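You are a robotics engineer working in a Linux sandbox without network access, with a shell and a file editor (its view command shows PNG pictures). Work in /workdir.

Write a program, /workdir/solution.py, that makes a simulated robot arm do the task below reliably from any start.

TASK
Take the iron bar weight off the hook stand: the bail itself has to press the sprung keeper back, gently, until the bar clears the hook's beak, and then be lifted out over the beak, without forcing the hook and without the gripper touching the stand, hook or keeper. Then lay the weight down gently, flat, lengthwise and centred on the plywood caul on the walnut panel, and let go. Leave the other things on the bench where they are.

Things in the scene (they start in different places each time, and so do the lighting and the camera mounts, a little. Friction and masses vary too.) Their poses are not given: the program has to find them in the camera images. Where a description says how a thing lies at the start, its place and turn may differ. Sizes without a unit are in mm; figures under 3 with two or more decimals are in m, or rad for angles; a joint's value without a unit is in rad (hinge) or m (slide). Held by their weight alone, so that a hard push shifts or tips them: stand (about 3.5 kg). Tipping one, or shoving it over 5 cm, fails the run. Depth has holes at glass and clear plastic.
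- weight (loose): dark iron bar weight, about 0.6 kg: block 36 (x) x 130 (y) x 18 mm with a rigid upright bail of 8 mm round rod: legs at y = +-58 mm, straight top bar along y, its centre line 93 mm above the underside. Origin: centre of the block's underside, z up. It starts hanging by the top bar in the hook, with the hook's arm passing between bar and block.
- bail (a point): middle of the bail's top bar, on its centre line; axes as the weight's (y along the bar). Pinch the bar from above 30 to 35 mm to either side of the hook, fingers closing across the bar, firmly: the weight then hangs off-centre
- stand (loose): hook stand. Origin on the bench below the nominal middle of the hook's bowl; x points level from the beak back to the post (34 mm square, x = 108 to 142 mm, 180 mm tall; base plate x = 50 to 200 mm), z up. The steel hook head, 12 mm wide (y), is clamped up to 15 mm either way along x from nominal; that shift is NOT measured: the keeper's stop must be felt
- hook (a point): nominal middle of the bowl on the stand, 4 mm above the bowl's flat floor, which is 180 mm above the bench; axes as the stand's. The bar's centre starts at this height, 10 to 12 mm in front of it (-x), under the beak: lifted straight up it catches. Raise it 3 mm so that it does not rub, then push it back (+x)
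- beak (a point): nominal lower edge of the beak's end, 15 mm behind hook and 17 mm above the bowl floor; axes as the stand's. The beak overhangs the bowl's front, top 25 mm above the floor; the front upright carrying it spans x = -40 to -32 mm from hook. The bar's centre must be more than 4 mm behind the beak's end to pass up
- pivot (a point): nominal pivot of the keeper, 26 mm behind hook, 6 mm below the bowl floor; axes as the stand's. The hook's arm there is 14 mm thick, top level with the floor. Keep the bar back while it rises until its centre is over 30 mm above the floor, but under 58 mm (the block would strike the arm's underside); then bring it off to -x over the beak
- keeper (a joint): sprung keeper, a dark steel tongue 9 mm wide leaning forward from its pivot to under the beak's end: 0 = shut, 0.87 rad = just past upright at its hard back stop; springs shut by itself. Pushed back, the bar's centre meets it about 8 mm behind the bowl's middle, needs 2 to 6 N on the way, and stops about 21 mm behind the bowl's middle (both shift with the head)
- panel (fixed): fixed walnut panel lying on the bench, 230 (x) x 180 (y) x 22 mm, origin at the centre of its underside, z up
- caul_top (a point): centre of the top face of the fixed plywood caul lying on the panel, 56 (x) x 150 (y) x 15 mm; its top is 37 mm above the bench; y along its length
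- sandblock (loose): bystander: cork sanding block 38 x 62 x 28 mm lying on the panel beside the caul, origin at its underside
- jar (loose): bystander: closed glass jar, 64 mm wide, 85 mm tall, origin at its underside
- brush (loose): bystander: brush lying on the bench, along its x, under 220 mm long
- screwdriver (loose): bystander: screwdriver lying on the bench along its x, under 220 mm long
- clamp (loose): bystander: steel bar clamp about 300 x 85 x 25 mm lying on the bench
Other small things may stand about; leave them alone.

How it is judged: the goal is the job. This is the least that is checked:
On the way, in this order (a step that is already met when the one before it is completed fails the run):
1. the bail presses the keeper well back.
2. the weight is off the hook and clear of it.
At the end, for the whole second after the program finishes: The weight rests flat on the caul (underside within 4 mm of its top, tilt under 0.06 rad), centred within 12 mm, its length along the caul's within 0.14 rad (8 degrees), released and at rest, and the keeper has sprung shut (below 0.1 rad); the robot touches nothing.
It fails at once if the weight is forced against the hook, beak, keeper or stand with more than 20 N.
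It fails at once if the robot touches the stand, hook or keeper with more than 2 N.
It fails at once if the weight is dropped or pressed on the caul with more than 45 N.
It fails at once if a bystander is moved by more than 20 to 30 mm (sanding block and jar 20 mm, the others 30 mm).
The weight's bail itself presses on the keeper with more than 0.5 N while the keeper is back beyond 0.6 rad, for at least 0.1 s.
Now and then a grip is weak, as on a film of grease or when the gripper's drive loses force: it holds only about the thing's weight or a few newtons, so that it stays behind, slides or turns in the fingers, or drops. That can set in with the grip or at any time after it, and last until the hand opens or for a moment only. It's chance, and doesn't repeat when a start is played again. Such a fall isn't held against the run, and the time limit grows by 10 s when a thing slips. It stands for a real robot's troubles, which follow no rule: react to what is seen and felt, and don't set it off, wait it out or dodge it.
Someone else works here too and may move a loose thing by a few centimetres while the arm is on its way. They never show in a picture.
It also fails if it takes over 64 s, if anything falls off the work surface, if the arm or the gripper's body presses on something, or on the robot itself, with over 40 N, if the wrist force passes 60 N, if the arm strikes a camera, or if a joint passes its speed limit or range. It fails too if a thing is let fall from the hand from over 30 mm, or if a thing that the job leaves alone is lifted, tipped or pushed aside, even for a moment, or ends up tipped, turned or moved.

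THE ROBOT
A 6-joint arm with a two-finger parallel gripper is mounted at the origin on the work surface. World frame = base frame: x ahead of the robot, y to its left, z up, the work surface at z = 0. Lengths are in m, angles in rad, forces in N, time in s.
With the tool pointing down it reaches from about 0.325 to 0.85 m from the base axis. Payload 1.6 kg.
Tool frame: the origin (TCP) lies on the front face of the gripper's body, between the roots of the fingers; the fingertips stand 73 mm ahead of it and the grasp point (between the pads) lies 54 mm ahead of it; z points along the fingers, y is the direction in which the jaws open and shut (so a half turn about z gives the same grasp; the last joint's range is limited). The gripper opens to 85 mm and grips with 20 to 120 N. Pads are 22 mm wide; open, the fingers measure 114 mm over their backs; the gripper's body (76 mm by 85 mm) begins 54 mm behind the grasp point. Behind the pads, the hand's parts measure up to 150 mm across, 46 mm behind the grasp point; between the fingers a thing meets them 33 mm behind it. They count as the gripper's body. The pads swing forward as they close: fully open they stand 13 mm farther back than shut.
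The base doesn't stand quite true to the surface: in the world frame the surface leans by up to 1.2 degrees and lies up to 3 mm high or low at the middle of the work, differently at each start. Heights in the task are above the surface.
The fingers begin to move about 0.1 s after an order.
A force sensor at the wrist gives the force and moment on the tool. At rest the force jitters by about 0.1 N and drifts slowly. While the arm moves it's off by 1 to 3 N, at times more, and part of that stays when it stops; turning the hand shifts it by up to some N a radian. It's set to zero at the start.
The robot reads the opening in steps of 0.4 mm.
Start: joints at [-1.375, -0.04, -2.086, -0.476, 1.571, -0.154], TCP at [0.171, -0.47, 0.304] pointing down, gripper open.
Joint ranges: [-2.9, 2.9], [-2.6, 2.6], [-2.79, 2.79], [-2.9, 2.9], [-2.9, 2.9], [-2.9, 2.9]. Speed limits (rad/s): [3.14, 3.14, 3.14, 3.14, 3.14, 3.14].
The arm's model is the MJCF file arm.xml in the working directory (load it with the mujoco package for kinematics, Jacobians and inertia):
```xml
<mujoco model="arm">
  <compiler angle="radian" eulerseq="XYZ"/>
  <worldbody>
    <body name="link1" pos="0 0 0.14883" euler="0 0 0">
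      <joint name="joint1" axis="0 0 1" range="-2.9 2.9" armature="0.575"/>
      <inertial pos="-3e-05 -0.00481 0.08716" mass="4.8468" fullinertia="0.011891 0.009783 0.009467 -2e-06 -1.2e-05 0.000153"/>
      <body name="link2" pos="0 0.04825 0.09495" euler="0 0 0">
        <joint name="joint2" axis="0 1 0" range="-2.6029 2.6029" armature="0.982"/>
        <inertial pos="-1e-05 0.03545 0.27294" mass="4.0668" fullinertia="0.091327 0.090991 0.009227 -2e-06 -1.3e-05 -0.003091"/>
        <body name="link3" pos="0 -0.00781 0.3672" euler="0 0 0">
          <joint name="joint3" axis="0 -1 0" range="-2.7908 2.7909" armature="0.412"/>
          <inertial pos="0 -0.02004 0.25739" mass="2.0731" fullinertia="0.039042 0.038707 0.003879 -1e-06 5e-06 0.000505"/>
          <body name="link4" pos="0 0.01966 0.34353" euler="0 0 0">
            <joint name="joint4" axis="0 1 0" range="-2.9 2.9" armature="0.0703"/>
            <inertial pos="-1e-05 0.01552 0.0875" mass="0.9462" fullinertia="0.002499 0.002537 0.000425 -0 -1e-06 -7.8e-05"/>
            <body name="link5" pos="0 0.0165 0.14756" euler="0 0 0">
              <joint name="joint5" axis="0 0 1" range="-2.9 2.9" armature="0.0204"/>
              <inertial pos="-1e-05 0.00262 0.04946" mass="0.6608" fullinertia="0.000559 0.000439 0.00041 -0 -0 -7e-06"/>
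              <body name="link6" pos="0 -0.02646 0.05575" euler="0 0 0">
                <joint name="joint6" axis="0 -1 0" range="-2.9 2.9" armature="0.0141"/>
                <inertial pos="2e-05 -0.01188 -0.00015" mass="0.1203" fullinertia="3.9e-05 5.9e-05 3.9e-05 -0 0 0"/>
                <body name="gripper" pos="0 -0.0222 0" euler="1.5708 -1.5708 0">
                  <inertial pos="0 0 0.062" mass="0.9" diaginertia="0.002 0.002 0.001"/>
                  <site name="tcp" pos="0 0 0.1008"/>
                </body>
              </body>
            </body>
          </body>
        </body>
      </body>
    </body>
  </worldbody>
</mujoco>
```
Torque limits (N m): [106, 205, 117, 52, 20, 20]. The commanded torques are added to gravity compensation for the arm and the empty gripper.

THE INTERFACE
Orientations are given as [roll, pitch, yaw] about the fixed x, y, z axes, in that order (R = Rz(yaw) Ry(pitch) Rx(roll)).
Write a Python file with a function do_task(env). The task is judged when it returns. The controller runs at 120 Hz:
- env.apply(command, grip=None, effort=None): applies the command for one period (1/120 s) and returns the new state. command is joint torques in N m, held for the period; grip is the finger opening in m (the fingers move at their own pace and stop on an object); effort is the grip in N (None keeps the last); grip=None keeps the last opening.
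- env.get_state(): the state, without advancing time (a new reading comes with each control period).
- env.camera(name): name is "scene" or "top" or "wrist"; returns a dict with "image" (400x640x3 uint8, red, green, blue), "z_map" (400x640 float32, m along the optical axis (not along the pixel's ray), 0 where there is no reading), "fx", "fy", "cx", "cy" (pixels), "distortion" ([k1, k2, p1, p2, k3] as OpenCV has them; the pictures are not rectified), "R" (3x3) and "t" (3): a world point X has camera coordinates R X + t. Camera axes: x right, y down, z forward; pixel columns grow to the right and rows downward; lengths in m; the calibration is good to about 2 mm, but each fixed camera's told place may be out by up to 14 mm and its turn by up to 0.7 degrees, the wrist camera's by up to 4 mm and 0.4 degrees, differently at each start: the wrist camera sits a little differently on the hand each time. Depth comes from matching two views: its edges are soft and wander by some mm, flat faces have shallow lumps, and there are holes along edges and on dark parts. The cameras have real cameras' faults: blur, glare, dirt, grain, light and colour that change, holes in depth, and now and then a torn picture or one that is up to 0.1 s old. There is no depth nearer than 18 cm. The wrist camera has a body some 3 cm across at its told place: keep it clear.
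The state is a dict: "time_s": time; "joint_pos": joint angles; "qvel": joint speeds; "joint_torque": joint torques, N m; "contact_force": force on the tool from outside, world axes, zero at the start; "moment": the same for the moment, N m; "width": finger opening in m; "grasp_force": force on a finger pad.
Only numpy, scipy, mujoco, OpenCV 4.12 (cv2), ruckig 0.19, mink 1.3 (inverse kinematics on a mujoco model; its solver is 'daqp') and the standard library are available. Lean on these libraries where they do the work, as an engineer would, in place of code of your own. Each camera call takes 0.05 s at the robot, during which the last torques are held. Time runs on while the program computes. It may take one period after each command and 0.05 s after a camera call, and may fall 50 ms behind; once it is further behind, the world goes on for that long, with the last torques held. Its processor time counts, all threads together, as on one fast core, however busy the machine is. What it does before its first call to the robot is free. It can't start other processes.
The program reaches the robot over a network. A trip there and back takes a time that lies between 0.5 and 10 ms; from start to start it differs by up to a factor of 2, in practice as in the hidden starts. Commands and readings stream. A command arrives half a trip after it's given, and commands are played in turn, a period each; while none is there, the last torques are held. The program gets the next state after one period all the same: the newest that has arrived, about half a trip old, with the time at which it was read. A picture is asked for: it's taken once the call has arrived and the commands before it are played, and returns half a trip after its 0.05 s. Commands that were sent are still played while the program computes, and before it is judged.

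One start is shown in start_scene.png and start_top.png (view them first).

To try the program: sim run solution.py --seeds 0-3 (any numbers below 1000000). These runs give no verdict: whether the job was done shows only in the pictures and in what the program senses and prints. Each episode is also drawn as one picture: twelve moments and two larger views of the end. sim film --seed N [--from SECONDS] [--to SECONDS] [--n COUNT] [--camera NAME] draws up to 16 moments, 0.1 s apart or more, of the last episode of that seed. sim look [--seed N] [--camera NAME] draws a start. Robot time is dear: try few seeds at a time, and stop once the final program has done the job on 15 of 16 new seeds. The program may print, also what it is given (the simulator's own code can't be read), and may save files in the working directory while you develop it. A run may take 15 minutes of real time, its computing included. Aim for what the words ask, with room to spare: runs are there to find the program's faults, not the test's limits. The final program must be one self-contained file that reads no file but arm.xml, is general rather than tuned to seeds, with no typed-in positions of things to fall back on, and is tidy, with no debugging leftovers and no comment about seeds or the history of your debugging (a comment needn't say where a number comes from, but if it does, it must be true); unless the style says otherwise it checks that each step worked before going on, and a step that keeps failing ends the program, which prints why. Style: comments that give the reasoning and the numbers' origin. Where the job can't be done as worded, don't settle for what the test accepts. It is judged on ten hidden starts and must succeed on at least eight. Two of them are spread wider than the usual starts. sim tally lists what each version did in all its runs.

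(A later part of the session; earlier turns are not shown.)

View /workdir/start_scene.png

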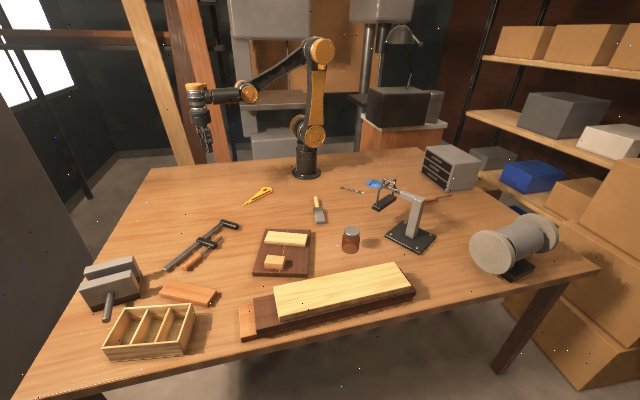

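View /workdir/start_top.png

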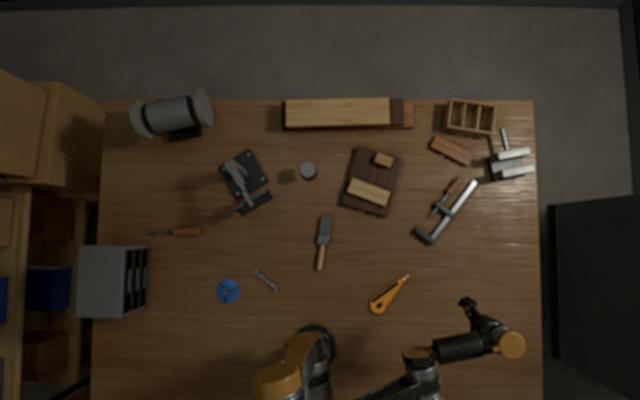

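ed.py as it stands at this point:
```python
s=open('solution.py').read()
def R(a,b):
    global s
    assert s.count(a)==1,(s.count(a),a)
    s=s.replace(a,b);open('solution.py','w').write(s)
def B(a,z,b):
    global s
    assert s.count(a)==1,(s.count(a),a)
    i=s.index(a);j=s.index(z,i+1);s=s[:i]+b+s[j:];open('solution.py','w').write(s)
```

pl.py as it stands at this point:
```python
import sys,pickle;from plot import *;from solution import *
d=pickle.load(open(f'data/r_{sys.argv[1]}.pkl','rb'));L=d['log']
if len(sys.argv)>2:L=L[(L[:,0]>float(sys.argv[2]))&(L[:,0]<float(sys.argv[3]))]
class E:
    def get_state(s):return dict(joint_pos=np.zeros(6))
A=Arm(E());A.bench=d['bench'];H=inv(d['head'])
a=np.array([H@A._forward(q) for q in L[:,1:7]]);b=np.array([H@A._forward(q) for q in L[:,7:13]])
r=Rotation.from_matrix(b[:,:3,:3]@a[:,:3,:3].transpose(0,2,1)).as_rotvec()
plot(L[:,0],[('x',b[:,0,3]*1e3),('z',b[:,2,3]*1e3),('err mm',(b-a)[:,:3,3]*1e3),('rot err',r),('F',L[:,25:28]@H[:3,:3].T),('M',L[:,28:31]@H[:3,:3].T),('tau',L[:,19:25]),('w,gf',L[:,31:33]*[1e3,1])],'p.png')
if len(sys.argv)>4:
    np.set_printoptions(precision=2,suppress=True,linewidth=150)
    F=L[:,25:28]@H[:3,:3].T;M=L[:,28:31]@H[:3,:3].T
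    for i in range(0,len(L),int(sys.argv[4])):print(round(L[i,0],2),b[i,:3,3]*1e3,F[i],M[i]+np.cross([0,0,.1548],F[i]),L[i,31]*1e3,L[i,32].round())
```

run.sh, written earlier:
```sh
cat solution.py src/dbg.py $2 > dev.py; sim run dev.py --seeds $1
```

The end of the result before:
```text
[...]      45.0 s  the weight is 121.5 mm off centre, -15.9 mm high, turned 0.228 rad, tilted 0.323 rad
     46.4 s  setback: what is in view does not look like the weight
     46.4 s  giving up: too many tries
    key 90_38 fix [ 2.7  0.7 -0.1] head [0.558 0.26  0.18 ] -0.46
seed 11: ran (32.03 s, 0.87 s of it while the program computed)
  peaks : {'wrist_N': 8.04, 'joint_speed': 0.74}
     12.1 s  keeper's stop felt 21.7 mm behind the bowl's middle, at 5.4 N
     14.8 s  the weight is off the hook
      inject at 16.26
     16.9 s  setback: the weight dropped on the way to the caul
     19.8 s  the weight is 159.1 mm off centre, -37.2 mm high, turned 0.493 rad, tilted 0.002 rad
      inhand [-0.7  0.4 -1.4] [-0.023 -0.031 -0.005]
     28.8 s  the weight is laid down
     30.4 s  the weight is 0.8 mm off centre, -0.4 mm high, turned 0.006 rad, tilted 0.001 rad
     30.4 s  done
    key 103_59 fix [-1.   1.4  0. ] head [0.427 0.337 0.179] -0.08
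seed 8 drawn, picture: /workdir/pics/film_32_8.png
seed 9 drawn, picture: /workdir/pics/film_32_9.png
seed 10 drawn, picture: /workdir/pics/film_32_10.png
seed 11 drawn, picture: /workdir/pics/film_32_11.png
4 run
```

```bash
cd /workdir; cat > ends.py <<'E'
import cv2,sys,numpy as np
I=[cv2.imread(f'pics/film_{sys.argv[1]}_{s}.png')[675:] for s in sys.argv[2:]]
cv2.imwrite('m.png',np.vstack(I))
E
python ends.py 32 8 10
```

View /workdir/m.png

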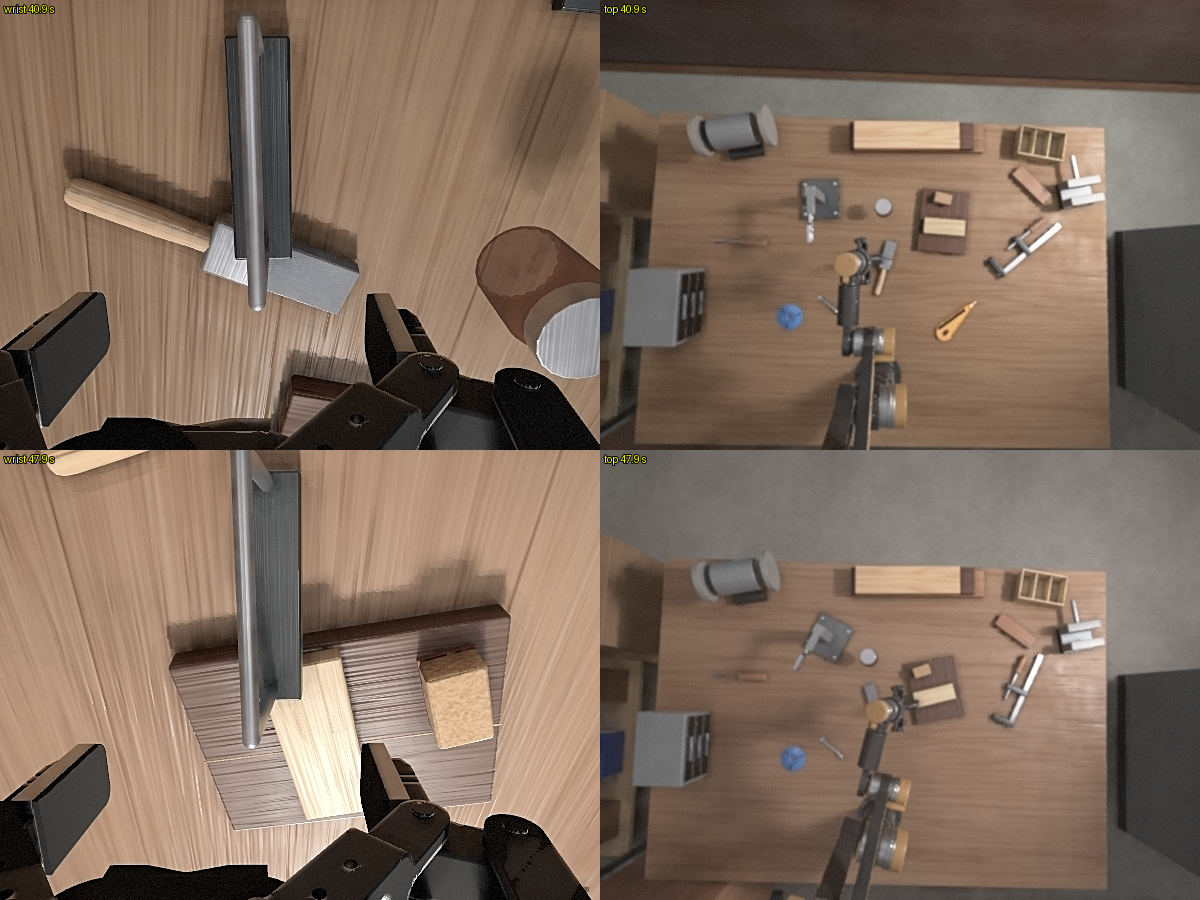

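```bash
cd /workdir; python - <<'E'
from ed import *
B("def around(","def find_hanging(","")
B("def find_resting(","    labels = ",'''def unexplained(points, head, before):
    """The raised points that are neither the stand nor in the height map of other things."""
    points = points[points[:, 2] > 0.007]
    return points[(points[:, 2] > before.highest_near(points, 0.005) + 0.007)
                  & ~on_stand(head, points)]


def find_resting(new):
    """The weight's pose where it stands or lies among the unexplained points, else None."""
    new = new[new[:, 2] < 0.17]
    cells = HeightMap.cells(new)
    taken = np.zeros((HeightMap.SIZE, HeightMap.SIZE), bool)
    taken[cells] = True
''')
R('''    def cells(self, points):
        index = np.rint(points[..., :2] / self.CELL).astype(int) + self.SIZE // 2
        index = np.clip(index, 0, self.SIZE - 1)''','''    @classmethod
    def cells(cls, points):
        index = np.rint(points[..., :2] / cls.CELL).astype(int) + cls.SIZE // 2
        index = np.clip(index, 0, cls.SIZE - 1)''')
B("        # Upright, or on its side","        except Setback:",'''        # Upright, with one end up on something, or on its side with the bar down on the
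        # bench, which is 100 degrees over.
        postures = [(0, 0, 0.009, 2), (0.3, 0, 0.009, 4), (0, 1.75, 0.015, 4)]
        guesses = [level(centre, centre[2] - sunk, angle + quarter * np.pi / 2)
                   @ pose(rotvec=(pitch, roll, 0)) @ pose(-BLOCK_CENTRE)
                   for pitch, roll, sunk, quarters in postures for quarter in range(quarters)]
        try:
            weight = fit_weight(blob, guesses)
            # The block's underside fits the face in view as well as its top does.
            weight = fit_weight(blob, [weight, weight @ shift(z=-0.018)])
''')
R('''        fits.append((np.mean(np.abs(weight_distance(weight, points)) < 0.0025), weight))
''','''        fits.append((np.mean(np.abs(weight_distance(weight, points)) < 0.0025), weight))
        if fits[-1][0] > 0.93:          # as good as fits get, and the clock is running
            break
''')
R("\nPINCH_OFFSET = ","BLOCK_CENTRE = WEIGHT_PARTS[0, :3]\n\nPINCH_OFFSET = ")
B('''        points = self.cameras.cloud("wrist")
        points = around(''','''            raise Setback("the weight has moved")''','''        points = self.cameras.cloud("wrist")
        near = inside(local(weight, points), (-0.058, -0.105, -0.08), (0.058, 0.105, 0.02))
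        again = fit_weight(self.unexplained(points[near]), [weight])
        if np.linalg.norm(transform(again - weight, BLOCK_CENTRE)) > 0.005:
''')
R('''        before = HeightMap(self.clutter)
''','')
R("find_resting(self.look_at(self.weight, height), self.head, before)","find_resting(self.unexplained(self.look_at(self.weight, height)))")
R("find_resting(self.look_at(weight, 0.26), self.head, before)","find_resting(self.unexplained(self.look_at(weight, 0.26)))")
B("def unexplained(points","def find_resting(","")
R("    def calibrate(",'''    def unexplained(self, points):
        """Raised points that are neither the stand nor anything surveyed at the start."""
        points = points[points[:, 2] > 0.007]
        known = HeightMap(self.clutter).highest_near(points, 0.005)
        return points[(points[:, 2] > known + 0.007) & ~on_stand(self.head, points)]

    def calibrate(''')
B("        load, self.full_moment = ","    def set_down(",'''        self.load, self.full_moment = -felt[2], felt[3:] @ hand[:3, 0]
        self.last_level = arm.time
        # Once it has turned and hangs plumb, its lever is short by the whole pinch offset.
        centre = transform(self.held, BLOCK_CENTRE) - [0, 0, SENSOR_ABOVE]
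        expected = np.cross(centre, -self.load * (arm.bench @ hand)[2, :3])[0]
        if (self.lost() or not 3.5 < self.load < 10
                or abs(self.full_moment - expected) > 0.5 * PINCH_OFFSET * self.load):
            raise Setback(f"the grip does not hold ({self.load:.1f} N,"
                          f" {self.full_moment:.2f} N m for {expected:.2f} N m)")

''')
E
sh run.sh 8,10,12,13,14,15 "src/c1.py src/drop.py" | grep -v -e "stop felt" -e drawn -e "laid down"
```

```text
seed 8: ran (29.01 s, 0.94 s of it while the program computed)
  peaks : {'wrist_N': 9.49, 'joint_speed': 0.75}
     14.8 s  the weight is off the hook
      inject at 15.98
     16.5 s  setback: the weight dropped on the way to the caul
     17.9 s  the weight is 19.5 mm off centre, -0.2 mm high, turned 0.050 rad, tilted 0.002 rad
      inhand [-1.6 -1.7 -1.1] [-0.024  0.037 -0.006]
     27.6 s  the weight is 0.8 mm off centre, -0.2 mm high, turned 0.003 rad, tilted 0.001 rad
     27.6 s  done
    key 108_45 fix [ 1.3 -0.6  0. ] head [0.509 0.225 0.18 ] 0.06
seed 10: ran (31.32 s, 0.88 s of it while the program computed)
  peaks : {'wrist_N': 8.29, 'joint_speed': 0.74}
     15.3 s  the weight is off the hook
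      inject at 16.34
     16.9 s  setback: the weight dropped on the way to the caul
     19.6 s  the weight is 123.5 mm off centre, -16.3 mm high, turned 0.217 rad, tilted 0.320 rad
      inhand [-0.3 -0.9 -0.7] [-0.019  0.     0.005]
     29.9 s  the weight is 0.8 mm off centre, -0.1 mm high, turned 0.003 rad, tilted 0.003 rad
     29.9 s  done
    key 90_38 fix [ 2.9  0.8 -0.1] head [0.558 0.26  0.18 ] -0.46
seed 12: ran (20.77 s, 0.71 s of it while the program computed)
  peaks : {'wrist_N': 7.98, 'joint_speed': 0.74}
     15.8 s  the weight is off the hook
      inject at 17.4
     17.9 s  setback: the weight dropped over the caul
     19.3 s  the weight is 5.8 mm off centre, 0.0 mm high, turned 0.007 rad, tilted 0.003 rad
     19.3 s  done
    key 86_41 fix [ 0.5 -2.5 -0.1] head [ 0.542 -0.267  0.18 ] 0.16
seed 13: ran (30.82 s, 0.93 s of it while the program computed)
  peaks : {'wrist_N': 8.9, 'joint_speed': 0.74}
     15.7 s  the weight is off the hook
      inject at 17.44
     18.0 s  setback: the weight dropped over the caul
     19.6 s  the weight is 9.8 mm off centre, -0.2 mm high, turned 0.022 rad, tilted 0.002 rad
      inhand [-0.6 -0.1 -0.8] [-0.026  0.01  -0.   ]
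     29.2 s  the weight is 0.8 mm off centre, -0.1 mm high, turned 0.003 rad, tilted 0.001 rad
     29.2 s  done
    key 115_36 fix [-1.9 -1.6  0.3] head [ 0.491 -0.257  0.18 ] -0.22
seed 14: ran (32.13 s, 1.11 s of it while the program computed)
  peaks : {'wrist_N': 7.82, 'joint_speed': 0.74}
     15.8 s  the weight is off the hook
      inject at 16.9
     17.6 s  setback: the weight dropped on the way to the caul
     20.2 s  the weight is 164.3 mm off centre, -37.1 mm high, turned 0.184 rad, tilted 0.003 rad
      inhand [-1.2 -0.8 -1. ] [-0.015  0.018 -0.007]
     30.7 s  the weight is 1.0 mm off centre, -0.2 mm high, turned 0.008 rad, tilted 0.004 rad
     30.7 s  done
    key 118_58 fix [-1.   0.4  0. ] head [ 0.439 -0.254  0.179] -0.29
seed 15: ran (35.83 s, 0.56 s of it while the program computed)
  peaks : {'wrist_N': 9.17, 'joint_speed': 0.74}
      9.8 s  setback: the grip does not hold (1.4 N, 0.14 N m for -0.05 N m)
     21.4 s  the weight is off the hook
      inject at 23.1
     23.6 s  setback: the weight dropped over the caul
     24.9 s  the weight is 16.7 mm off centre, -0.1 mm high, turned 0.029 rad, tilted 0.002 rad
      inhand [-1.3  0.1 -1. ] [-0.028 -0.001  0.001]
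     34.4 s  the weight is 1.0 mm off centre, -0.1 mm high, turned 0.000 rad, tilted 0.006 rad
     34.4 s  done
    key 117_29 fix [ 3.6 -2.2 -0.5] head [0.523 0.332 0.18 ] -0.21
6 run
```

```bash
cd /workdir; python pl.py 117_29 8.9 10.2 8; python - <<'E'
from ed import *
B("        x, _, z = bar()\n","        self.weight = arm.hand @",'''        def trouble():
            """A slipping weight can be left on the beak, but not close to its front edge."""
            return (self.slipped() and bar()[0] > BEAK_FRONT + 0.02) or self.lost() or self.blocked()

        x, _, z = bar()
        try:
            self.take_load(hand_for(x, z + 0.0035))     # 3 mm, plus the give of the pads
            # After a slip the bar may lie on the beak or behind the keeper, already free.
            if x < KEEPER_STOP and z < BEAK_TOP:
                x = self.press_keeper(hand_for, bar)
            if arm.move(hand_for(x, PASS_HEIGHT), 0.03, until=trouble):
                raise Setback("the weight slipped or caught while rising past the beak")
            # Out until the block is 40 mm clear of the front upright.
            if arm.move(hand_for(BEAK_FRONT - 0.058, PASS_HEIGHT), 0.12, until=trouble):
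                raise Setback("the weight slipped or caught on the way out")
        except Setback:
            if bar()[0] > BEAK_FRONT:
                self.hang_back(hand_for, bar)
            raise
''')
B("    def rise(","    # ---- the bench",'''    def hang_back(self, hand_for, bar):
        """Give a slipping weight back to the hook, so that it can be gripped afresh."""
        if bar()[2] > PRESS_HEIGHT:
            self.set_down(hand_for(0, PRESS_HEIGHT)[2, 3], 0.02)
        x, _, z = bar()
        if x > 0 and z < PRESS_HEIGHT + 0.002 and self.push() > 1 and not self.lost():
            # Ease the keeper shut, or it would fling the weight forward.
            self.arm.move(hand_for(0, z), 0.03, until=lambda: self.push() < -3)
        self.set_down(hand_for(0, 0)[2, 3], 0.012)
        self.let_go()

''')
R('''        arm = self.arm
        return arm.move_to_height(lowest, speed, until=lambda: arm.force[2] > 1 or self.lost())
''','''        def unloaded():
            return self.arm.force[2] > 0.7 or self.lost()

        return unloaded() or self.arm.move_to_height(lowest, speed, until=unloaded)
''')
E
echo 'WHERE="press_keeper";WHEN=(2.3,4.3);GAP=.012;DUR=.25' > src/c1.py
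sh run.sh 16-20 "src/c1.py src/drop.py" | grep -v -e drawn -e "laid down"
cat > src/side.py <<'E'

_l0=Job.lay;_N=[]
def _l(self):
    if _N:return _l0(self)
    _N.append(1);a=self.arm
    a.move(shift(z=-.125)@a.aim,.2)
    sg=np.sign(a.aim[:3,0]@self.head[:3,0])
    a.move(shift(z=-.025)@a.aim@pose(rotvec=(0,-sg*.95,0)),.15)
    self.weight=a.hand@self.held;a.fingers(.085);a.move(a.aim@shift(z=.06),.05);a.move(shift(z=.1)@a.aim,.2)
    raise Setback('tipped on purpose')
Job.lay=_l
E
sh run.sh 3-4 src/side.py
```

```text
8.91 [-24.08 -32.77   4.35] [-0.09 -0.09  0.01] [ 0.01 -0.01  0.  ] 24.57 0.0
8.98 [-24.11 -32.76   4.32] [-0.04 -0.08 -0.03] [ 0.02 -0.01  0.  ] 14.364000000000003 0.0
9.04 [-24.04 -32.78   4.39] [-0.18 -0.39  0.68] [0.03 0.01 0.01] 5.292000000000001 74.0
9.11 [-24.04 -32.8    4.38] [-0.09 -0.43  1.12] [0.03 0.03 0.01] 4.5360000000000005 98.0
9.18 [-24.05 -32.8    4.37] [-0.03 -0.3   1.37] [0.03 0.03 0.  ] 4.5360000000000005 98.0
9.24 [-24.26 -32.79   4.49] [-0.35 -0.6   0.49] [0.04 0.01 0.  ] 4.5360000000000005 98.0
9.31 [-24.7  -32.88   4.99] [ 0.5   0.46 -2.56] [-0.05  0.01 -0.01] 4.5360000000000005 98.0
9.38 [-25.04 -33.28   5.77] [-0.11  0.44 -6.18] [-0.22  0.   -0.  ] 4.5360000000000005 98.0
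9.44 [-25.27 -32.17   7.46] [-0.53  0.98 -5.79] [-0.17 -0.04 -0.  ] 4.5360000000000005 98.0
9.51 [-25.   -32.05   8.24] [-0.13  0.58 -0.57] [-0.04 -0.02  0.01] 4.5360000000000005 98.0
9.57 [-25.05 -32.07   8.18] [-0.31  0.66 -1.6 ] [ 0.04 -0.02  0.01] 4.5360000000000005 98.0
9.64 [-25.08 -32.06   8.15] [-0.03  0.73 -1.45] [ 0.04 -0.02 -0.  ] 4.5360000000000005 98.0
9.71 [-25.06 -32.08   8.15] [-0.02  0.74 -1.45] [ 0.02 -0.01 -0.01] 4.5360000000000005 98.0
9.78 [-25.06 -32.08   8.17] [-0.    0.76 -1.36] [ 0.02 -0.01 -0.01] 4.5360000000000005 98.0
9.84 [-25.19 -32.17   7.6 ] [0.71 0.96 1.51] [ 0.11  0.   -0.03] 4.5360000000000005 98.0
9.91 [-25.14 -32.17   7.57] [0.17 0.87 2.17] [ 0.13  0.02 -0.  ] 4.5360000000000005 98.0
9.98 [-25.21 -32.19   7.46] [-0.1   0.98  1.73] [ 0.14 -0.   -0.01] 6.048 46.0
10.04 [-25.21 -32.35   7.36] [0.14 0.26 0.24] [-0.01  0.03 -0.  ] 15.120000000000001 0.0
10.11 [-25.19 -32.36   7.36] [-0.03  0.03  0.23] [-0.01 -0.01  0.  ] 25.326 0.0
10.18 [-25.22 -32.35   7.36] [-0.15  0.01  0.06] [-0.01 -0.02 -0.01] 33.642 0.0
seed 16: ran (31.69 s, 0.51 s of it while the program computed)
  peaks : {'wrist_N': 9.18, 'joint_speed': 0.75}
      inject at 14.0
     12.7 s  keeper's stop felt 21.8 mm behind the bowl's middle, at 5.8 N
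     14.9 s  setback: the weight slipped or caught on the way out
     23.0 s  the weight is off the hook
      inhand [-1.   1.1 -0.9] [-0.036 -0.022  0.003]
     30.2 s  the weight is 2.3 mm off centre, 0.2 mm high, turned 0.000 rad, tilted 0.005 rad
     30.2 s  done
    key 115_48 fix [ 0.8  0.7 -0.1] head [ 0.526 -0.391  0.18 ] 0.15
seed 17: ran (27.54 s, 0.3 s of it while the program computed)
  peaks : {'wrist_N': 7.73, 'joint_speed': 0.74}
      inject at 13.35
     10.8 s  keeper's stop felt 21.4 mm behind the bowl's middle, at 5.5 N
     13.6 s  the weight is off the hook
     13.9 s  setback: the weight dropped on the way to the caul
     15.4 s  the weight is 360.9 mm off centre, -36.9 mm high, turned 0.079 rad, tilted 0.004 rad
      inhand [-0.8 -0.1 -0.2] [-0.018  0.    -0.005]
     26.1 s  the weight is 1.0 mm off centre, 0.2 mm high, turned 0.000 rad, tilted 0.001 rad
     26.1 s  done
    key 98_34 fix [ 0.6 -4.   0.1] head [0.573 0.208 0.18 ] 0.09
seed 18: ran (29.69 s, 0.56 s of it while the program computed)
  peaks : {'wrist_N': 7.88, 'joint_speed': 0.74}
      inject at 12.59
     11.8 s  keeper's stop felt 21.3 mm behind the bowl's middle, at 5.9 N
     13.5 s  setback: the weight slipped or caught while rising past the beak
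     21.5 s  the weight is off the hook
      inhand [-1.2  1.2 -1. ] [-0.032  0.044 -0.004]
     28.1 s  the weight is 0.9 mm off centre, -0.3 mm high, turned 0.000 rad, tilted 0.001 rad
     28.1 s  done
    key 114_39 fix [-0.7  0.5  0. ] head [ 0.473 -0.301  0.179] -0.77
seed 19: ran (33.53 s, 0.63 s of it while the program computed)
  peaks : {'wrist_N': 9.31, 'joint_speed': 0.74}
      inject at 13.19
     13.5 s  keeper's stop felt 23.0 mm behind the bowl's middle, at 2.8 N
     15.2 s  setback: the weight slipped or caught while rising past the beak
     22.3 s  keeper's stop felt 21.6 mm behind the bowl's middle, at 5.4 N
     25.1 s  the weight is off the hook
      inhand [-1.1  1.5 -0.8] [-0.024  0.035 -0.006]
     32.1 s  the weight is 1.7 mm off centre, 0.1 mm high, turned 0.000 rad, tilted 0.001 rad
     32.1 s  done
    key 83_64 fix [ 2.  -0.5  0.3] head [ 0.436 -0.331  0.18 ] -0.23
seed 20: ran (33.12 s, 0.17 s of it while the program computed)
  peaks : {'wrist_N': 9.37, 'joint_speed': 0.74}
      inject at 14.15
     12.1 s  keeper's stop felt 21.3 mm behind the bowl's middle, at 5.6 N
     14.7 s  setback: the weight slipped or caught on the way out
     18.4 s  the weight is 577.1 mm off centre, -37.3 mm high, turned 0.586 rad, tilted 0.005 rad
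      inhand [-1.5 -0.2 -1.6] [-0.025  0.014  0.003]
     31.7 s  the weight is 1.6 mm off centre, -0.5 mm high, turned 0.003 rad, tilted 0.007 rad
     31.7 s  done
    key 86_49 fix [-0.1 -1.9 -0.3] head [ 0.485 -0.344  0.179] -0.37
5 run
seed 3: stopped at 25.08 s: the arm or the gripper's body pressed on something with over 40 N (gripper body/arm wrist3 on head_c2) (25.08 s, 0.63 s of it while the program computed)
  peaks : {'wrist_N': 43.48, 'joint_speed': 0.74}
     11.7 s  keeper's stop felt 21.6 mm behind the bowl's middle, at 5.5 N
     14.5 s  the weight is off the hook
     20.4 s  setback: tipped on purpose
     23.5 s  the weight is 565.9 mm off centre, 76.7 mm high, turned 0.189 rad, tilted 3.097 rad
    key 80_55 fix [ 0.  -2.1 -0.2] head [ 0.579 -0.266  0.18 ] 0.04
seed 4: ran (56.12 s, 4.38 s of it while the program computed)
  peaks : {'wrist_N': 15.76, 'joint_speed': 0.75}
     11.7 s  keeper's stop felt 21.5 mm behind the bowl's middle, at 5.4 N
     14.4 s  the weight is off the hook
     20.3 s  setback: tipped on purpose
     25.2 s  setback: the weight is not to be found
     27.5 s  the weight is 609.5 mm off centre, -37.0 mm high, turned 0.241 rad, tilted 0.005 rad
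     30.2 s  setback: the fingers met something on the way down
     34.4 s  setback: the weight is not to be found
     36.6 s  the weight is 608.2 mm off centre, -37.1 mm high, turned 0.243 rad, tilted 0.004 rad
     39.4 s  setback: the fingers met something on the way down
     42.5 s  setback: the weight is not to be found
     45.1 s  the weight is 608.3 mm off centre, -37.1 mm high, turned 0.242 rad, tilted 0.002 rad
     47.8 s  setback: the fingers met something on the way down
     52.0 s  the weight is 607.8 mm off centre, -37.0 mm high, turned 0.235 rad, tilted 0.005 rad
     54.6 s  setback: the fingers met something on the way down
     54.6 s  giving up: too many tries
    key 99_56 fix [ 0.2 -2.2 -0.2] head [0.579 0.319 0.18 ] -0.33
seed 3 drawn, picture: /workdir/pics/film_45_3.png
seed 4 drawn, picture: /workdir/pics/film_45_4.png
2 run
```

```bash
cd /workdir; python ends.py 45 3 4; python pl.py 99_56 28.9 30.4 10
```

View /workdir/m.png

```text
29.01 [-23.24 -31.58 -32.1 ] [-0.04 -0.05 -0.05] [-0. -0.  0.] 85.05 0.0
29.09 [-22.06 -32.71 -32.11] [-0.02 -0.03  0.16] [ 0.  0. -0.] 85.05 0.0
29.18 [-21.06 -33.72 -32.1 ] [0.07 0.13 0.06] [-0.03  0.01 -0.01] 75.97800000000001 0.0
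29.26 [-21.79 -32.96 -32.11] [-0.18 -0.45 -0.19] [ 0.06 -0.04  0.  ] 64.638 0.0
29.34 [-22.4  -32.41 -32.12] [ 0.01 -0.65 -0.07] [0.1 0.  0. ] 52.54200000000001 0.0
29.42 [-22.31 -32.51 -32.12] [ 0.03 -0.06  0.02] [0.01 0.01 0.  ] 39.690000000000005 0.0
29.51 [-22.   -32.72 -32.2 ] [ 0.22 -0.12  0.03] [ 0.    0.03 -0.  ] 34.02 0.0
29.59 [-22.12 -32.61 -34.3 ] [ 0.1  -0.48  0.4 ] [0.06 0.01 0.  ] 34.02 0.0
29.68 [-22.26 -32.44 -39.78] [0.56 0.45 0.06] [-0.09  0.09  0.  ] 34.02 0.0
29.76 [-22.2  -32.52 -46.42] [ 0.61 -0.45  0.37] [ 0.05  0.09 -0.  ] 34.02 0.0
29.84 [-22.2  -32.51 -53.1 ] [ 0.89 -0.66  0.43] [0.09 0.13 0.  ] 34.02 0.0
29.92 [-22.19 -32.52 -59.74] [ 0.45 -0.24  0.55] [ 0.02  0.06 -0.01] 34.02 0.0
30.01 [-22.2  -32.53 -66.43] [ 0.47 -0.67  0.85] [0.09 0.07 0.  ] 34.02 0.0
30.09 [-22.19 -32.53 -73.1 ] [ 0.13 -0.42  0.35] [0.05 0.01 0.  ] 34.02 0.0
30.18 [-21.5  -31.55 -78.24] [-1.64 -3.08  7.32] [ 0.51 -0.14  0.04] 34.02 0.0
30.26 [-20.96 -31.08 -78.34] [-0.08  0.15  9.78] [0.24 0.13 0.01] 34.02 0.0
30.34 [-21.26 -31.39 -78.24] [0.47 1.24 5.87] [ 0.03  0.11 -0.02] 34.02 0.0
```

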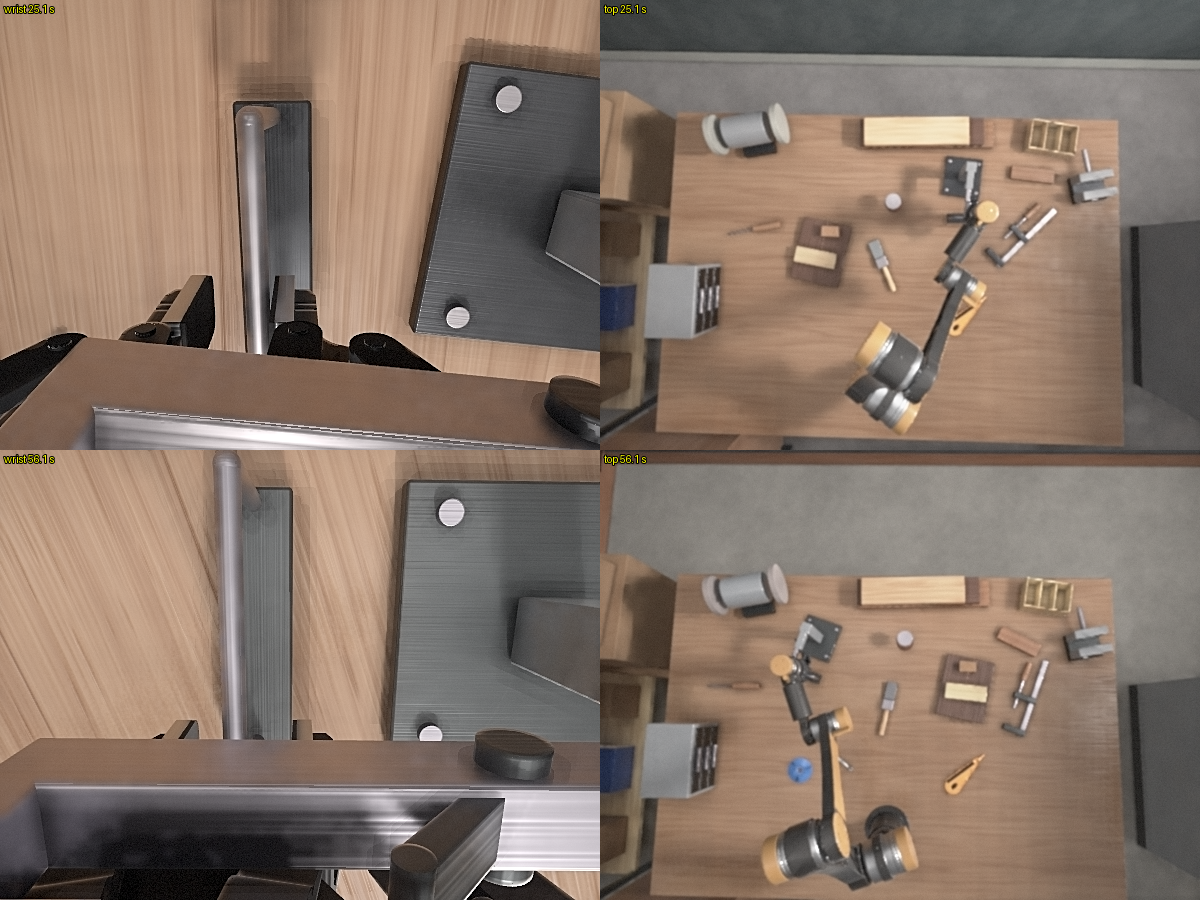

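```bash
cd /workdir; python - <<'E'
from ed import *
R("\nPINCH_OFFSET = ",'''# The hand likewise: fingers, the 150 mm wide linkage, the body, and the wrist camera.
HAND_PARTS = np.array([[0, 0, 0.006, 0.035, 0.015, 0.025, 0],
                       [0, 0, 0.050, 0.075, 0.020, 0.020, 0],
                       [0, 0, 0.124, 0.043, 0.038, 0.070, 0],
                       [0.019, 0.067, 0.123, 0, 0, 0, 0.025]])

PINCH_OFFSET = ''')
B("def weight_distance(","def fit_weight(",'''def distance_from(parts, frame, points):
    """Signed distance of each point from the surface of a body made of rounded boxes."""
    excess = np.abs(local(frame, points)[:, None] - parts[:, :3]) - parts[:, 3:6]
    distance = np.linalg.norm(np.maximum(excess, 0), axis=2) + np.minimum(excess.max(axis=2), 0)
    return (distance - parts[:, 6]).min(axis=1)


def weight_distance(weight, points):
    return distance_from(WEIGHT_PARTS, weight, points)


''')
R("    fits = []\n","    fits = [(0.0, None)]\n")
R("        fits.append((np.mean(","        if tilt_of(weight) > 2.2:       # it cannot stand on its bail\n            continue\n        fits.append((np.mean(")
R("    labels = ndimage.label(ndimage.binary_dilation(taken, iterations=2))[0][cells]","    # Bridge gaps of 40 mm, such as the hook hides when the weight is below it.\n    labels = ndimage.label(ndimage.binary_dilation(taken, iterations=4))[0][cells]")
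R('''        return self.move(shift(z=z - self.aim[2, 3]) @ self.aim, speed, until)
''','''        return self.move(shift(z=z - self.aim[2, 3]) @ self.aim, speed, until)

    def withdraw(self, z, speed, until=None):
        """Back out along the fingers, the way the hand came in, up to the height z."""
        aim = self.aim
        return self.move(aim @ shift(z=(z - aim[2, 3]) / aim[2, 2]), speed, until)
''')
R("arm.move_to_height(0.26, 0.3)","arm.withdraw(0.25, 0.3)")
B("    def pinch(","        points = self.cameras.cloud",'''    def clear_of_stand(self, hands):
        """Whether the hand keeps 10 mm from the stand in all these poses."""
        tops = self.stand_points[::20]
        points = np.vstack([tops - [0, 0, depth] for depth in (0, 0.02, 0.04)])  # head: 39 mm deep
        return all(distance_from(HAND_PARTS, hand, points).min() > 0.01 for hand in hands)

    def way_in(self, grasp):
        """Whether the arm can come in along its fingers from above the stand to this pose."""
        hands = [grasp @ shift(z=back) for back in np.linspace(0, 0.2, 9)]
        return self.clear_of_stand(hands) and all(self.arm.joints_for(hand) is not None
                                                  for hand in hands[::4])

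    def pinch(self, weight, grasp):
        """Pinch the top bar, making sure on the way that it is still there."""
        arm = self.arm
        # 55 mm up, the fingertips are above the beak, and the block still gives depth.
        arm.move(grasp @ shift(z=0.055), 0.25)
''')
R("self.pinch(weight, pinch_place(weight))","self.pinch(weight, grasp_on(weight, pinch_place(weight)))")
R("def last_joint(",'''def grasp_on(weight, y, lean=0.0):
    """Hand pose square to the top bar, y from its middle, leaning about it from upright."""
    return (level(weight[:2, 3], weight[2, 3], yaw_of(weight))
            @ pose(rotvec=(np.arcsin(weight[2, 1]), 0, 0)) @ pose((0, y, 0), (0, lean, 0)))


def last_joint(''')
B("        weight = self.facing([weight, weight @ HALF_TURN], shift(y=-PINCH_OFFSET))\n        self.pinch(weight, -","    def stand_up(",'''        arm = self.arm
        near = self.facing([weight, weight @ HALF_TURN], shift(y=-PINCH_OFFSET))
        # The bar is round, so the hand may lean about it to keep away from the hook.
        for lean, side in itertools.product((0, 0.25, -0.25, 0.5, -0.5, 0.75, -0.75, 1, -1),
                                            (near, near @ HALF_TURN)):
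            grasp = grasp_on(side, -PINCH_OFFSET, lean)
            if self.way_in(grasp):
                break
        else:
            raise Failure("the weight stands where the hand cannot get at it")
        arm.swing(grasp @ shift(z=(0.25 - grasp[2, 3]) / grasp[2, 2]))
        self.pinch(side, grasp)
        self.take_load(shift(z=0.005) @ arm.aim)
        if lean:
            arm.withdraw(FLOOR_HEIGHT + PASS_HEIGHT, 0.2, until=self.track_weight)

''')
R("import cv2\n","import itertools\n\nimport cv2\n")
B("        over_bar = level(weight","        self.weight = level(edge",'''        axis, edge = weight[:3, 1], transform(weight, np.array([0.018, 0, -BAR_HEIGHT]))

        def arc(start, s):
            """Round the block's edge. The hand leans along for the first 0.7 rad, since a
            bar that turns between the pads also rolls towards their tips."""
            hand = pose(rotvec=-axis * 0.7 * np.tanh(s * roll / 0.7)) @ start
            bar = transform(pose(edge, -axis * s * roll), weight[:3, 3] - edge)
            hand[:3, 3] = bar - hand[:3, :3] @ local(start, weight[:3, 3])
            return hand

        grasp = grasp_on(weight, 0) @ shift(z=TIP_AHEAD - BAR_RADIUS)
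        near = self.facing([grasp, grasp @ HALF_TURN], np.eye(4))
        for grasp in (near, near @ HALF_TURN):
            if all(self.way_in(arc(grasp, s)) for s in np.linspace(0, 1, 5)):
                break
        else:
            raise Failure("the weight lies on its side where the hand cannot tip it up")
        arm.opening = 0.022
        arm.swing(grasp @ shift(z=0.23))
        arm.move(grasp @ shift(z=0.012), 0.25)
        arm.tare()
        # Only the fingertips can reach a bar that lies on the bench, so feel for the bench.
        # They then back off by what the pads swing forward as they close.
        if arm.move(grasp @ shift(z=-0.012), 0.012, until=lambda: arm.force[2] > 2.5):
            arm.move_to_height(arm.hand[2, 3] + 0.001, 0.02)
        arm.fingers(0, LIGHT)
        if self.lost():
            raise Setback("the fingertips missed the bar")
        start = arm.aim
        arm.follow(lambda s: arc(start, s), roll * BAR_HEIGHT, 0.09,
                   until=lambda: np.linalg.norm(arm.force) > 15)
        self.let_go()
''')
R('''        self.say("tipped the weight back up")\n''','')
B("        points = points[points[:, 2] > CAUL_HEIGHT + 0.018]","        guesses = [hand @",'''        near = inside(local(hand @ self.held, points), (-0.045, -0.11, -0.16), (0.045, 0.08, -0.03))
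        points = self.unexplained(points[near])
''')
E
cat > src/side2.py <<'E'

_l0=Job.lay;_N=[]
def _l(self):
    if _N:return _l0(self)
    _N.append(1);a=self.arm
    a.move_to_height(.1,.2);self.set_down(.085,.015);a.fingers(0,20)
    W=a.hand@self.held;ax=-self.head[:3,1];edge=np.r_[W[:2,3],0]-.018*self.head[:3,0];st=a.aim
    def path(s):
        h=st.copy();h[:3,3]=transform(pose(edge,ax*s*1.25),st[:3,3]-edge);return h
    a.follow(path,.12,.1);self.weight=W;a.fingers(.05)
    raise Setback('tipped on purpose')
Job.lay=_l
E
sh run.sh 3-4 src/side.py;sh run.sh 5,7 src/side2.py
```

```text
seed 3: ran (27.41 s, 0.86 s of it while the program computed)
  peaks : {'wrist_N': 22.23, 'joint_speed': 0.74}
     11.7 s  keeper's stop felt 21.3 mm behind the bowl's middle, at 5.5 N
     14.4 s  the weight is off the hook
     20.4 s  setback: tipped on purpose
     23.5 s  setback: the weight is not to be found
     25.7 s  the weight is 569.9 mm off centre, -37.0 mm high, turned 0.218 rad, tilted 0.007 rad
     25.7 s  giving up: the weight stands where the hand cannot get at it
    key 80_55 fix [ 0.1 -1.9 -0.2] head [ 0.579 -0.266  0.18 ] 0.04
seed 4: ran (27.91 s, 1.34 s of it while the program computed)
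  peaks : {'wrist_N': 15.66, 'joint_speed': 0.74}
     11.6 s  keeper's stop felt 21.3 mm behind the bowl's middle, at 5.5 N
     14.4 s  the weight is off the hook
     20.3 s  setback: tipped on purpose
     23.8 s  setback: the weight is not to be found
     26.4 s  the weight is 607.7 mm off centre, -37.1 mm high, turned 0.238 rad, tilted 0.004 rad
     26.4 s  giving up: the weight stands where the hand cannot get at it
    key 99_56 fix [ 0.3 -2.2 -0.1] head [0.579 0.319 0.18 ] -0.33
seed 3 drawn, picture: /workdir/pics/film_47_3.png
seed 4 drawn, picture: /workdir/pics/film_47_4.png
2 run
seed 5: stopped at 18.95 s: the force at the wrist passed 60 N (18.95 s, 0.4 s of it while the program computed)
  peaks : {'wrist_N': 61.18, 'joint_speed': 0.74}
     13.3 s  keeper's stop felt 22.0 mm behind the bowl's middle, at 5.7 N
     16.1 s  the weight is off the hook
    key 103_74 fix [-1.1 -4.1  0. ] head [ 0.602 -0.304  0.179] 0.23
seed 7: ran (24.33 s, 1.13 s of it while the program computed)
  peaks : {'wrist_N': 23.02, 'joint_speed': 0.74}
     12.5 s  keeper's stop felt 21.4 mm behind the bowl's middle, at 5.5 N
     15.3 s  the weight is off the hook
     19.3 s  setback: tipped on purpose
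     22.7 s  the weight is 539.0 mm off centre, -19.1 mm high, turned 0.124 rad, tilted 1.576 rad
     22.7 s  giving up: the weight lies on its side where the hand cannot tip it up
    key 96_56 fix [ 1.5 -1.  -0.2] head [ 0.529 -0.233  0.18 ] 0.14
seed 5 drawn, picture: /workdir/pics/film_49_5.png
seed 7 drawn, picture: /workdir/pics/film_49_7.png
2 run
```

```bash
cd /workdir; python ends.py 49 5 7; python pl.py 96_56 16.9 19.3 14;python pl.py 103_74 17.6 19 14
```

View /workdir/m.png

```text
16.91 [-97.99 -33.54 -86.78] [-1.37  1.08  3.8 ] [0.11 0.04 0.02] 4.5360000000000005 99.0
17.02 [-97.94 -33.58 -86.75] [-1.71  1.71  4.38] [0.1  0.04 0.02] 4.5360000000000005 99.0
17.14 [-97.94 -33.59 -86.73] [-1.69  1.68  4.24] [0.11 0.04 0.03] 4.5360000000000005 99.0
17.26 [-98.07 -33.51 -86.9 ] [ 0.55 -0.69  0.1 ] [ 0.01 -0.   -0.  ] 7.182000000000001 17.0
17.38 [-98.15 -32.84 -87.28] [ 1.29 -1.45  1.33] [ 0.02  0.01 -0.  ] 7.182000000000001 15.0
17.49 [-103.91  -32.27  -86.83] [ 1.54 -1.21 -0.43] [ 0.11 -0.03 -0.02] 7.182000000000001 15.0
17.61 [-115.08  -32.29  -86.  ] [1.26 0.09 0.32] [ 0.07 -0.06 -0.03] 7.182000000000001 20.0
17.73 [-126.2   -32.7   -86.07] [ 2.44 -0.05  1.97] [ 0.06 -0.13 -0.07] 7.182000000000001 21.0
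17.84 [-136.82  -33.51  -86.9 ] [2.13 1.44 8.71] [ 0.14 -0.12 -0.05] 7.182000000000001 21.0
17.96 [-147.45  -34.25  -89.39] [-0.95  4.22 19.62] [0.15 0.07 0.  ] 7.182000000000001 22.0
18.08 [-159.73  -35.42  -93.85] [-4.69  3.14 21.19] [0.17 0.13 0.1 ] 7.182000000000001 23.0
18.19 [-170.07  -34.61 -101.16] [-3.39 -0.46  9.94] [-0.02 -0.03  0.06] 7.182000000000001 22.0
18.31 [-179.29  -34.05 -108.84] [-3.09 -1.72  6.66] [ 0.11 -0.13  0.04] 7.182000000000001 22.0
18.42 [-187.47  -33.71 -117.17] [-2.49 -0.6   5.21] [-0.04 -0.11  0.02] 7.182000000000001 22.0
18.54 [-194.49  -33.51 -126.22] [-2.07 -0.39  4.4 ] [-0.04 -0.09  0.01] 7.182000000000001 22.0
18.66 [-198.56  -33.41 -132.65] [-1.97 -0.67  2.3 ] [ 0.01 -0.07  0.02] 7.182000000000001 22.0
18.77 [-199.13  -33.38 -133.7 ] [-2.2  -0.66  2.96] [ 0.01 -0.12  0.01] 7.182000000000001 22.0
18.89 [-198.93  -33.28 -133.68] [-1.89 -0.75  3.61] [ 0.01 -0.17  0.  ] 5.670000000000001 67.0
19.01 [-197.75  -32.32 -133.74] [-0.22 -0.26 -0.04] [ 0.02  0.02 -0.  ] 21.924000000000003 0.0
19.12 [-198.21  -32.7  -133.77] [ 0.25 -0.38 -0.06] [ 0.05  0.05 -0.01] 39.312 0.0
19.24 [-198.26  -32.75 -133.76] [ 0.13 -0.15 -0.07] [ 0.03  0.01 -0.  ] 49.896 0.0
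17.61 [-98.15 -33.09 -85.03] [-0.24 -0.28 -4.7 ] [-0.1  -0.01 -0.  ] 4.5360000000000005 98.0
17.73 [-97.71 -33.2  -86.37] [-0.4   0.26  0.01] [0.03 0.03 0.01] 4.5360000000000005 99.0
17.84 [-97.63 -33.34 -86.37] [-0.89  1.2   3.97] [0.08 0.05 0.03] 4.5360000000000005 99.0
17.96 [-97.64 -33.33 -86.39] [-0.97  1.09  3.97] [0.1  0.04 0.03] 4.5360000000000005 99.0
18.08 [-97.68 -33.32 -86.39] [-0.22  0.19  4.59] [0.06 0.04 0.02] 4.5360000000000005 99.0
18.19 [-99.22 -32.75 -86.29] [ 2.08 -1.29  4.72] [ 0.    0.02 -0.02] 4.5360000000000005 99.0
18.31 [-108.63  -32.26  -85.85] [1.33 0.4  1.87] [-0.07 -0.18 -0.06] 4.5360000000000005 98.0
18.42 [-120.42  -32.31  -86.07] [ 1.29 -0.    1.8 ] [ 0.01 -0.02 -0.04] 4.5360000000000005 98.0
18.54 [-131.13  -32.99  -86.11] [ 2.87 -0.78  5.85] [ 0.19  0.04 -0.05] 4.5360000000000005 99.0
18.66 [-140.45  -34.88  -86.17] [ 3.86  0.96 17.18] [ 0.16 -0.15 -0.09] 4.5360000000000005 100.0
18.77 [-147.21  -37.07  -86.12] [ 6.04  2.59 32.06] [ 0.32 -0.22 -0.1 ] 4.5360000000000005 102.0
18.89 [-151.84  -37.95  -85.91] [ 5.73  7.18 49.66] [ 0.28 -0.67 -0.05] 4.5360000000000005 105.0
```

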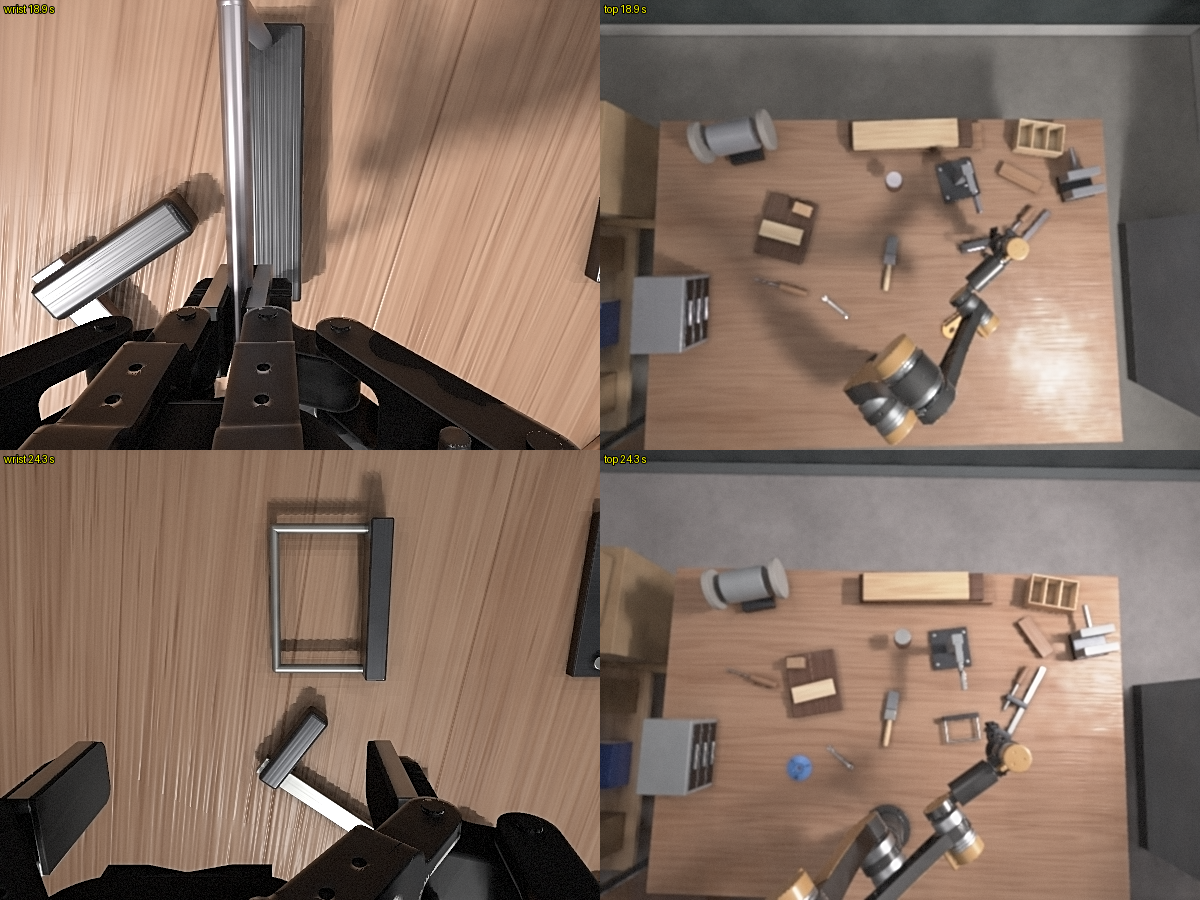

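```bash
cd /workdir; python - <<'E'
from ed import *
B("    def pick_up(","    def carry(",'''    def approach(self, weight, y):
        """Choose a grasp for a weight on the bench and go above it; returns weight and grasp.

        The hand leans as little as keeps it off the stand: about the bar, which is round,
        and if need be along it.
        """
        near = self.facing([weight, weight @ HALF_TURN], shift(y=y))
        for lean, sign, pitch, side in itertools.product((0, 0.25, 0.5, 0.75, 1), (1, -1), (0, 0.3),
                                                         (near, near @ HALF_TURN)):
            grasp = grasp_on(side, y) @ pose(rotvec=(pitch, 0, 0)) @ pose(rotvec=(0, sign * lean, 0))
            linkage = transform(grasp, np.array([[-0.075, 0, 0.03], [0.075, 0, 0.03]]))
            if linkage[:, 2].min() > 0.02 and self.way_in(grasp):
                self.arm.swing(grasp @ shift(z=(0.25 - grasp[2, 3]) / grasp[2, 2]))
                return side, grasp
        raise Failure("the weight is where the hand cannot get at it")

    def pick_up(self, weight):
        """Take the weight from where it stands, off-centre so that the camera sees its block."""
        arm = self.arm
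        self.pinch(*self.approach(weight, -PINCH_OFFSET))
        self.take_load(shift(z=0.005) @ arm.aim)
        if tilt_of(arm.aim) > 0.2:      # the hook may be overhead
            arm.withdraw(FLOOR_HEIGHT + PASS_HEIGHT, 0.2, until=self.track_weight)

    def stand_up(self, weight):
        """Right a weight that fell on its side: lifted by a lightly held bar, it swings down."""
        arm = self.arm
        _, grasp = self.approach(weight, 0)
        # The bar is 18 mm up, or less; held 9 mm from the fingertips, they clear the bench.
        grasp = grasp @ shift(z=TIP_AHEAD - 0.009)
        arm.opening = PINCH_OPENING
        arm.move(grasp @ shift(z=0.02), 0.25)
        arm.tare()
        if arm.move(grasp, 0.025, until=lambda: arm.force[2] > 2.5):
            arm.move_to_height(arm.hand[2, 3] + 0.002, 0.02)    # the pads swing forward
        arm.fingers(0, LIGHT)
        if self.lost():
            raise Setback("the fingers missed the bar")
        # Half way towards the block as well, so that the block is not dragged far.
        lift = shift(z=BAR_HEIGHT - 0.005) @ arm.aim
        inwards = shift(*(-0.04 * weight[:2, 2])) @ lift
        arm.move(inwards if self.way_in(inwards) else lift, 0.1, until=self.lost)
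        arm.hold(0.3)
        self.weight = arm.hand
        self.set_down(0.04, 0.025)
        self.let_go()

''')
B("def grasp_on(","def last_joint(",'''def grasp_on(weight, y):
    """Hand pose over the top bar and square to it, y from its middle."""
    return (level(weight[:2, 3], weight[2, 3], yaw_of(weight))
            @ pose(rotvec=(np.arcsin(weight[2, 1]), 0, 0)) @ shift(y=y))


''')
B("        # Upright, with one end","        guesses = [level",'''        # Pitch, roll, depth of the block's centre, headings to try: standing flat, with
        # one end up on something, or lying on its side.
        postures = [(0, 0, 0.009, 2), (0.3, 0, 0.009, 4), (0, np.pi / 2, 0.015, 4)]
''')
R('''        """Look where the weight was last, then more widely, and from above once found."""
        for height in (0.26, 0.42):
            weight = find_resting(self.unexplained(self.look_at(self.weight, height)))
            if weight is None:
                continue
            if height > LOOK_HEIGHT or np.linalg.norm((weight - self.weight)[:2, 3]) > 0.04:
                self.weight = weight
                weight = find_resting(self.unexplained(self.look_at(weight, 0.26)))
''','''        """Look where the weight was last, then more widely, and from above once found."""
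        for height in (0.26, 0.42):
            weight = find_resting(self.unexplained(self.look_at(self.weight, height)))
            if weight is None:
                continue
            if height > LOOK_HEIGHT or np.linalg.norm((weight - self.weight)[:2, 3]) > 0.08:
                closer = find_resting(self.unexplained(self.look_at(weight, 0.26)))
                return weight if closer is None else closer     # the hook may hide it now
''')
E
sh run.sh 3-4 src/side.py;sh run.sh 7,12 src/side2.py
```

```text
seed 3: ran (24.08 s, 0.3 s of it while the program computed)
  peaks : {'wrist_N': 21.87, 'joint_speed': 0.74}
     11.7 s  keeper's stop felt 21.4 mm behind the bowl's middle, at 5.5 N
     14.4 s  the weight is off the hook
     20.4 s  setback: tipped on purpose
     22.6 s  the weight is 569.8 mm off centre, -36.8 mm high, turned 0.199 rad, tilted 0.003 rad
     22.6 s  giving up: the weight is where the hand cannot get at it
    key 79_55 fix [ 0.  -2.1 -0.2] head [ 0.579 -0.266  0.18 ] 0.04
seed 4: ran (28.28 s, 1.68 s of it while the program computed)
  peaks : {'wrist_N': 14.61, 'joint_speed': 0.75}
     11.8 s  keeper's stop felt 21.5 mm behind the bowl's middle, at 5.1 N
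     14.5 s  the weight is off the hook
     20.4 s  setback: tipped on purpose
     24.2 s  setback: the weight is not to be found
     26.8 s  the weight is 608.9 mm off centre, -37.1 mm high, turned 0.236 rad, tilted 0.002 rad
     26.8 s  giving up: [0.341 0.484 0.25 ] is out of reach
    key 99_56 fix [ 0.3 -2.1 -0.2] head [0.579 0.32  0.18 ] -0.33
seed 3 drawn, picture: /workdir/pics/film_51_3.png
seed 4 drawn, picture: /workdir/pics/film_51_4.png
2 run
seed 7: stopped at 17.75 s: the force at the wrist passed 60 N (17.75 s, 0.26 s of it while the program computed)
  peaks : {'wrist_N': 60.45, 'joint_speed': 0.74}
     12.2 s  keeper's stop felt 21.7 mm behind the bowl's middle, at 5.2 N
     14.9 s  the weight is off the hook
    key 96_56 fix [ 1.4 -1.1 -0.2] head [ 0.529 -0.234  0.18 ] 0.14
seed 12: stopped at 16.61 s: the force at the wrist passed 60 N (16.61 s, 0.42 s of it while the program computed)
  peaks : {'wrist_N': 60.14, 'joint_speed': 0.74}
     12.8 s  keeper's stop felt 21.4 mm behind the bowl's middle, at 5.4 N
     15.6 s  the weight is off the hook
    key 86_41 fix [ 0.5 -2.6 -0.1] head [ 0.542 -0.267  0.18 ] 0.15
seed 7 drawn, picture: /workdir/pics/film_53_7.png
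seed 12 drawn, picture: /workdir/pics/film_53_12.png
2 run
```

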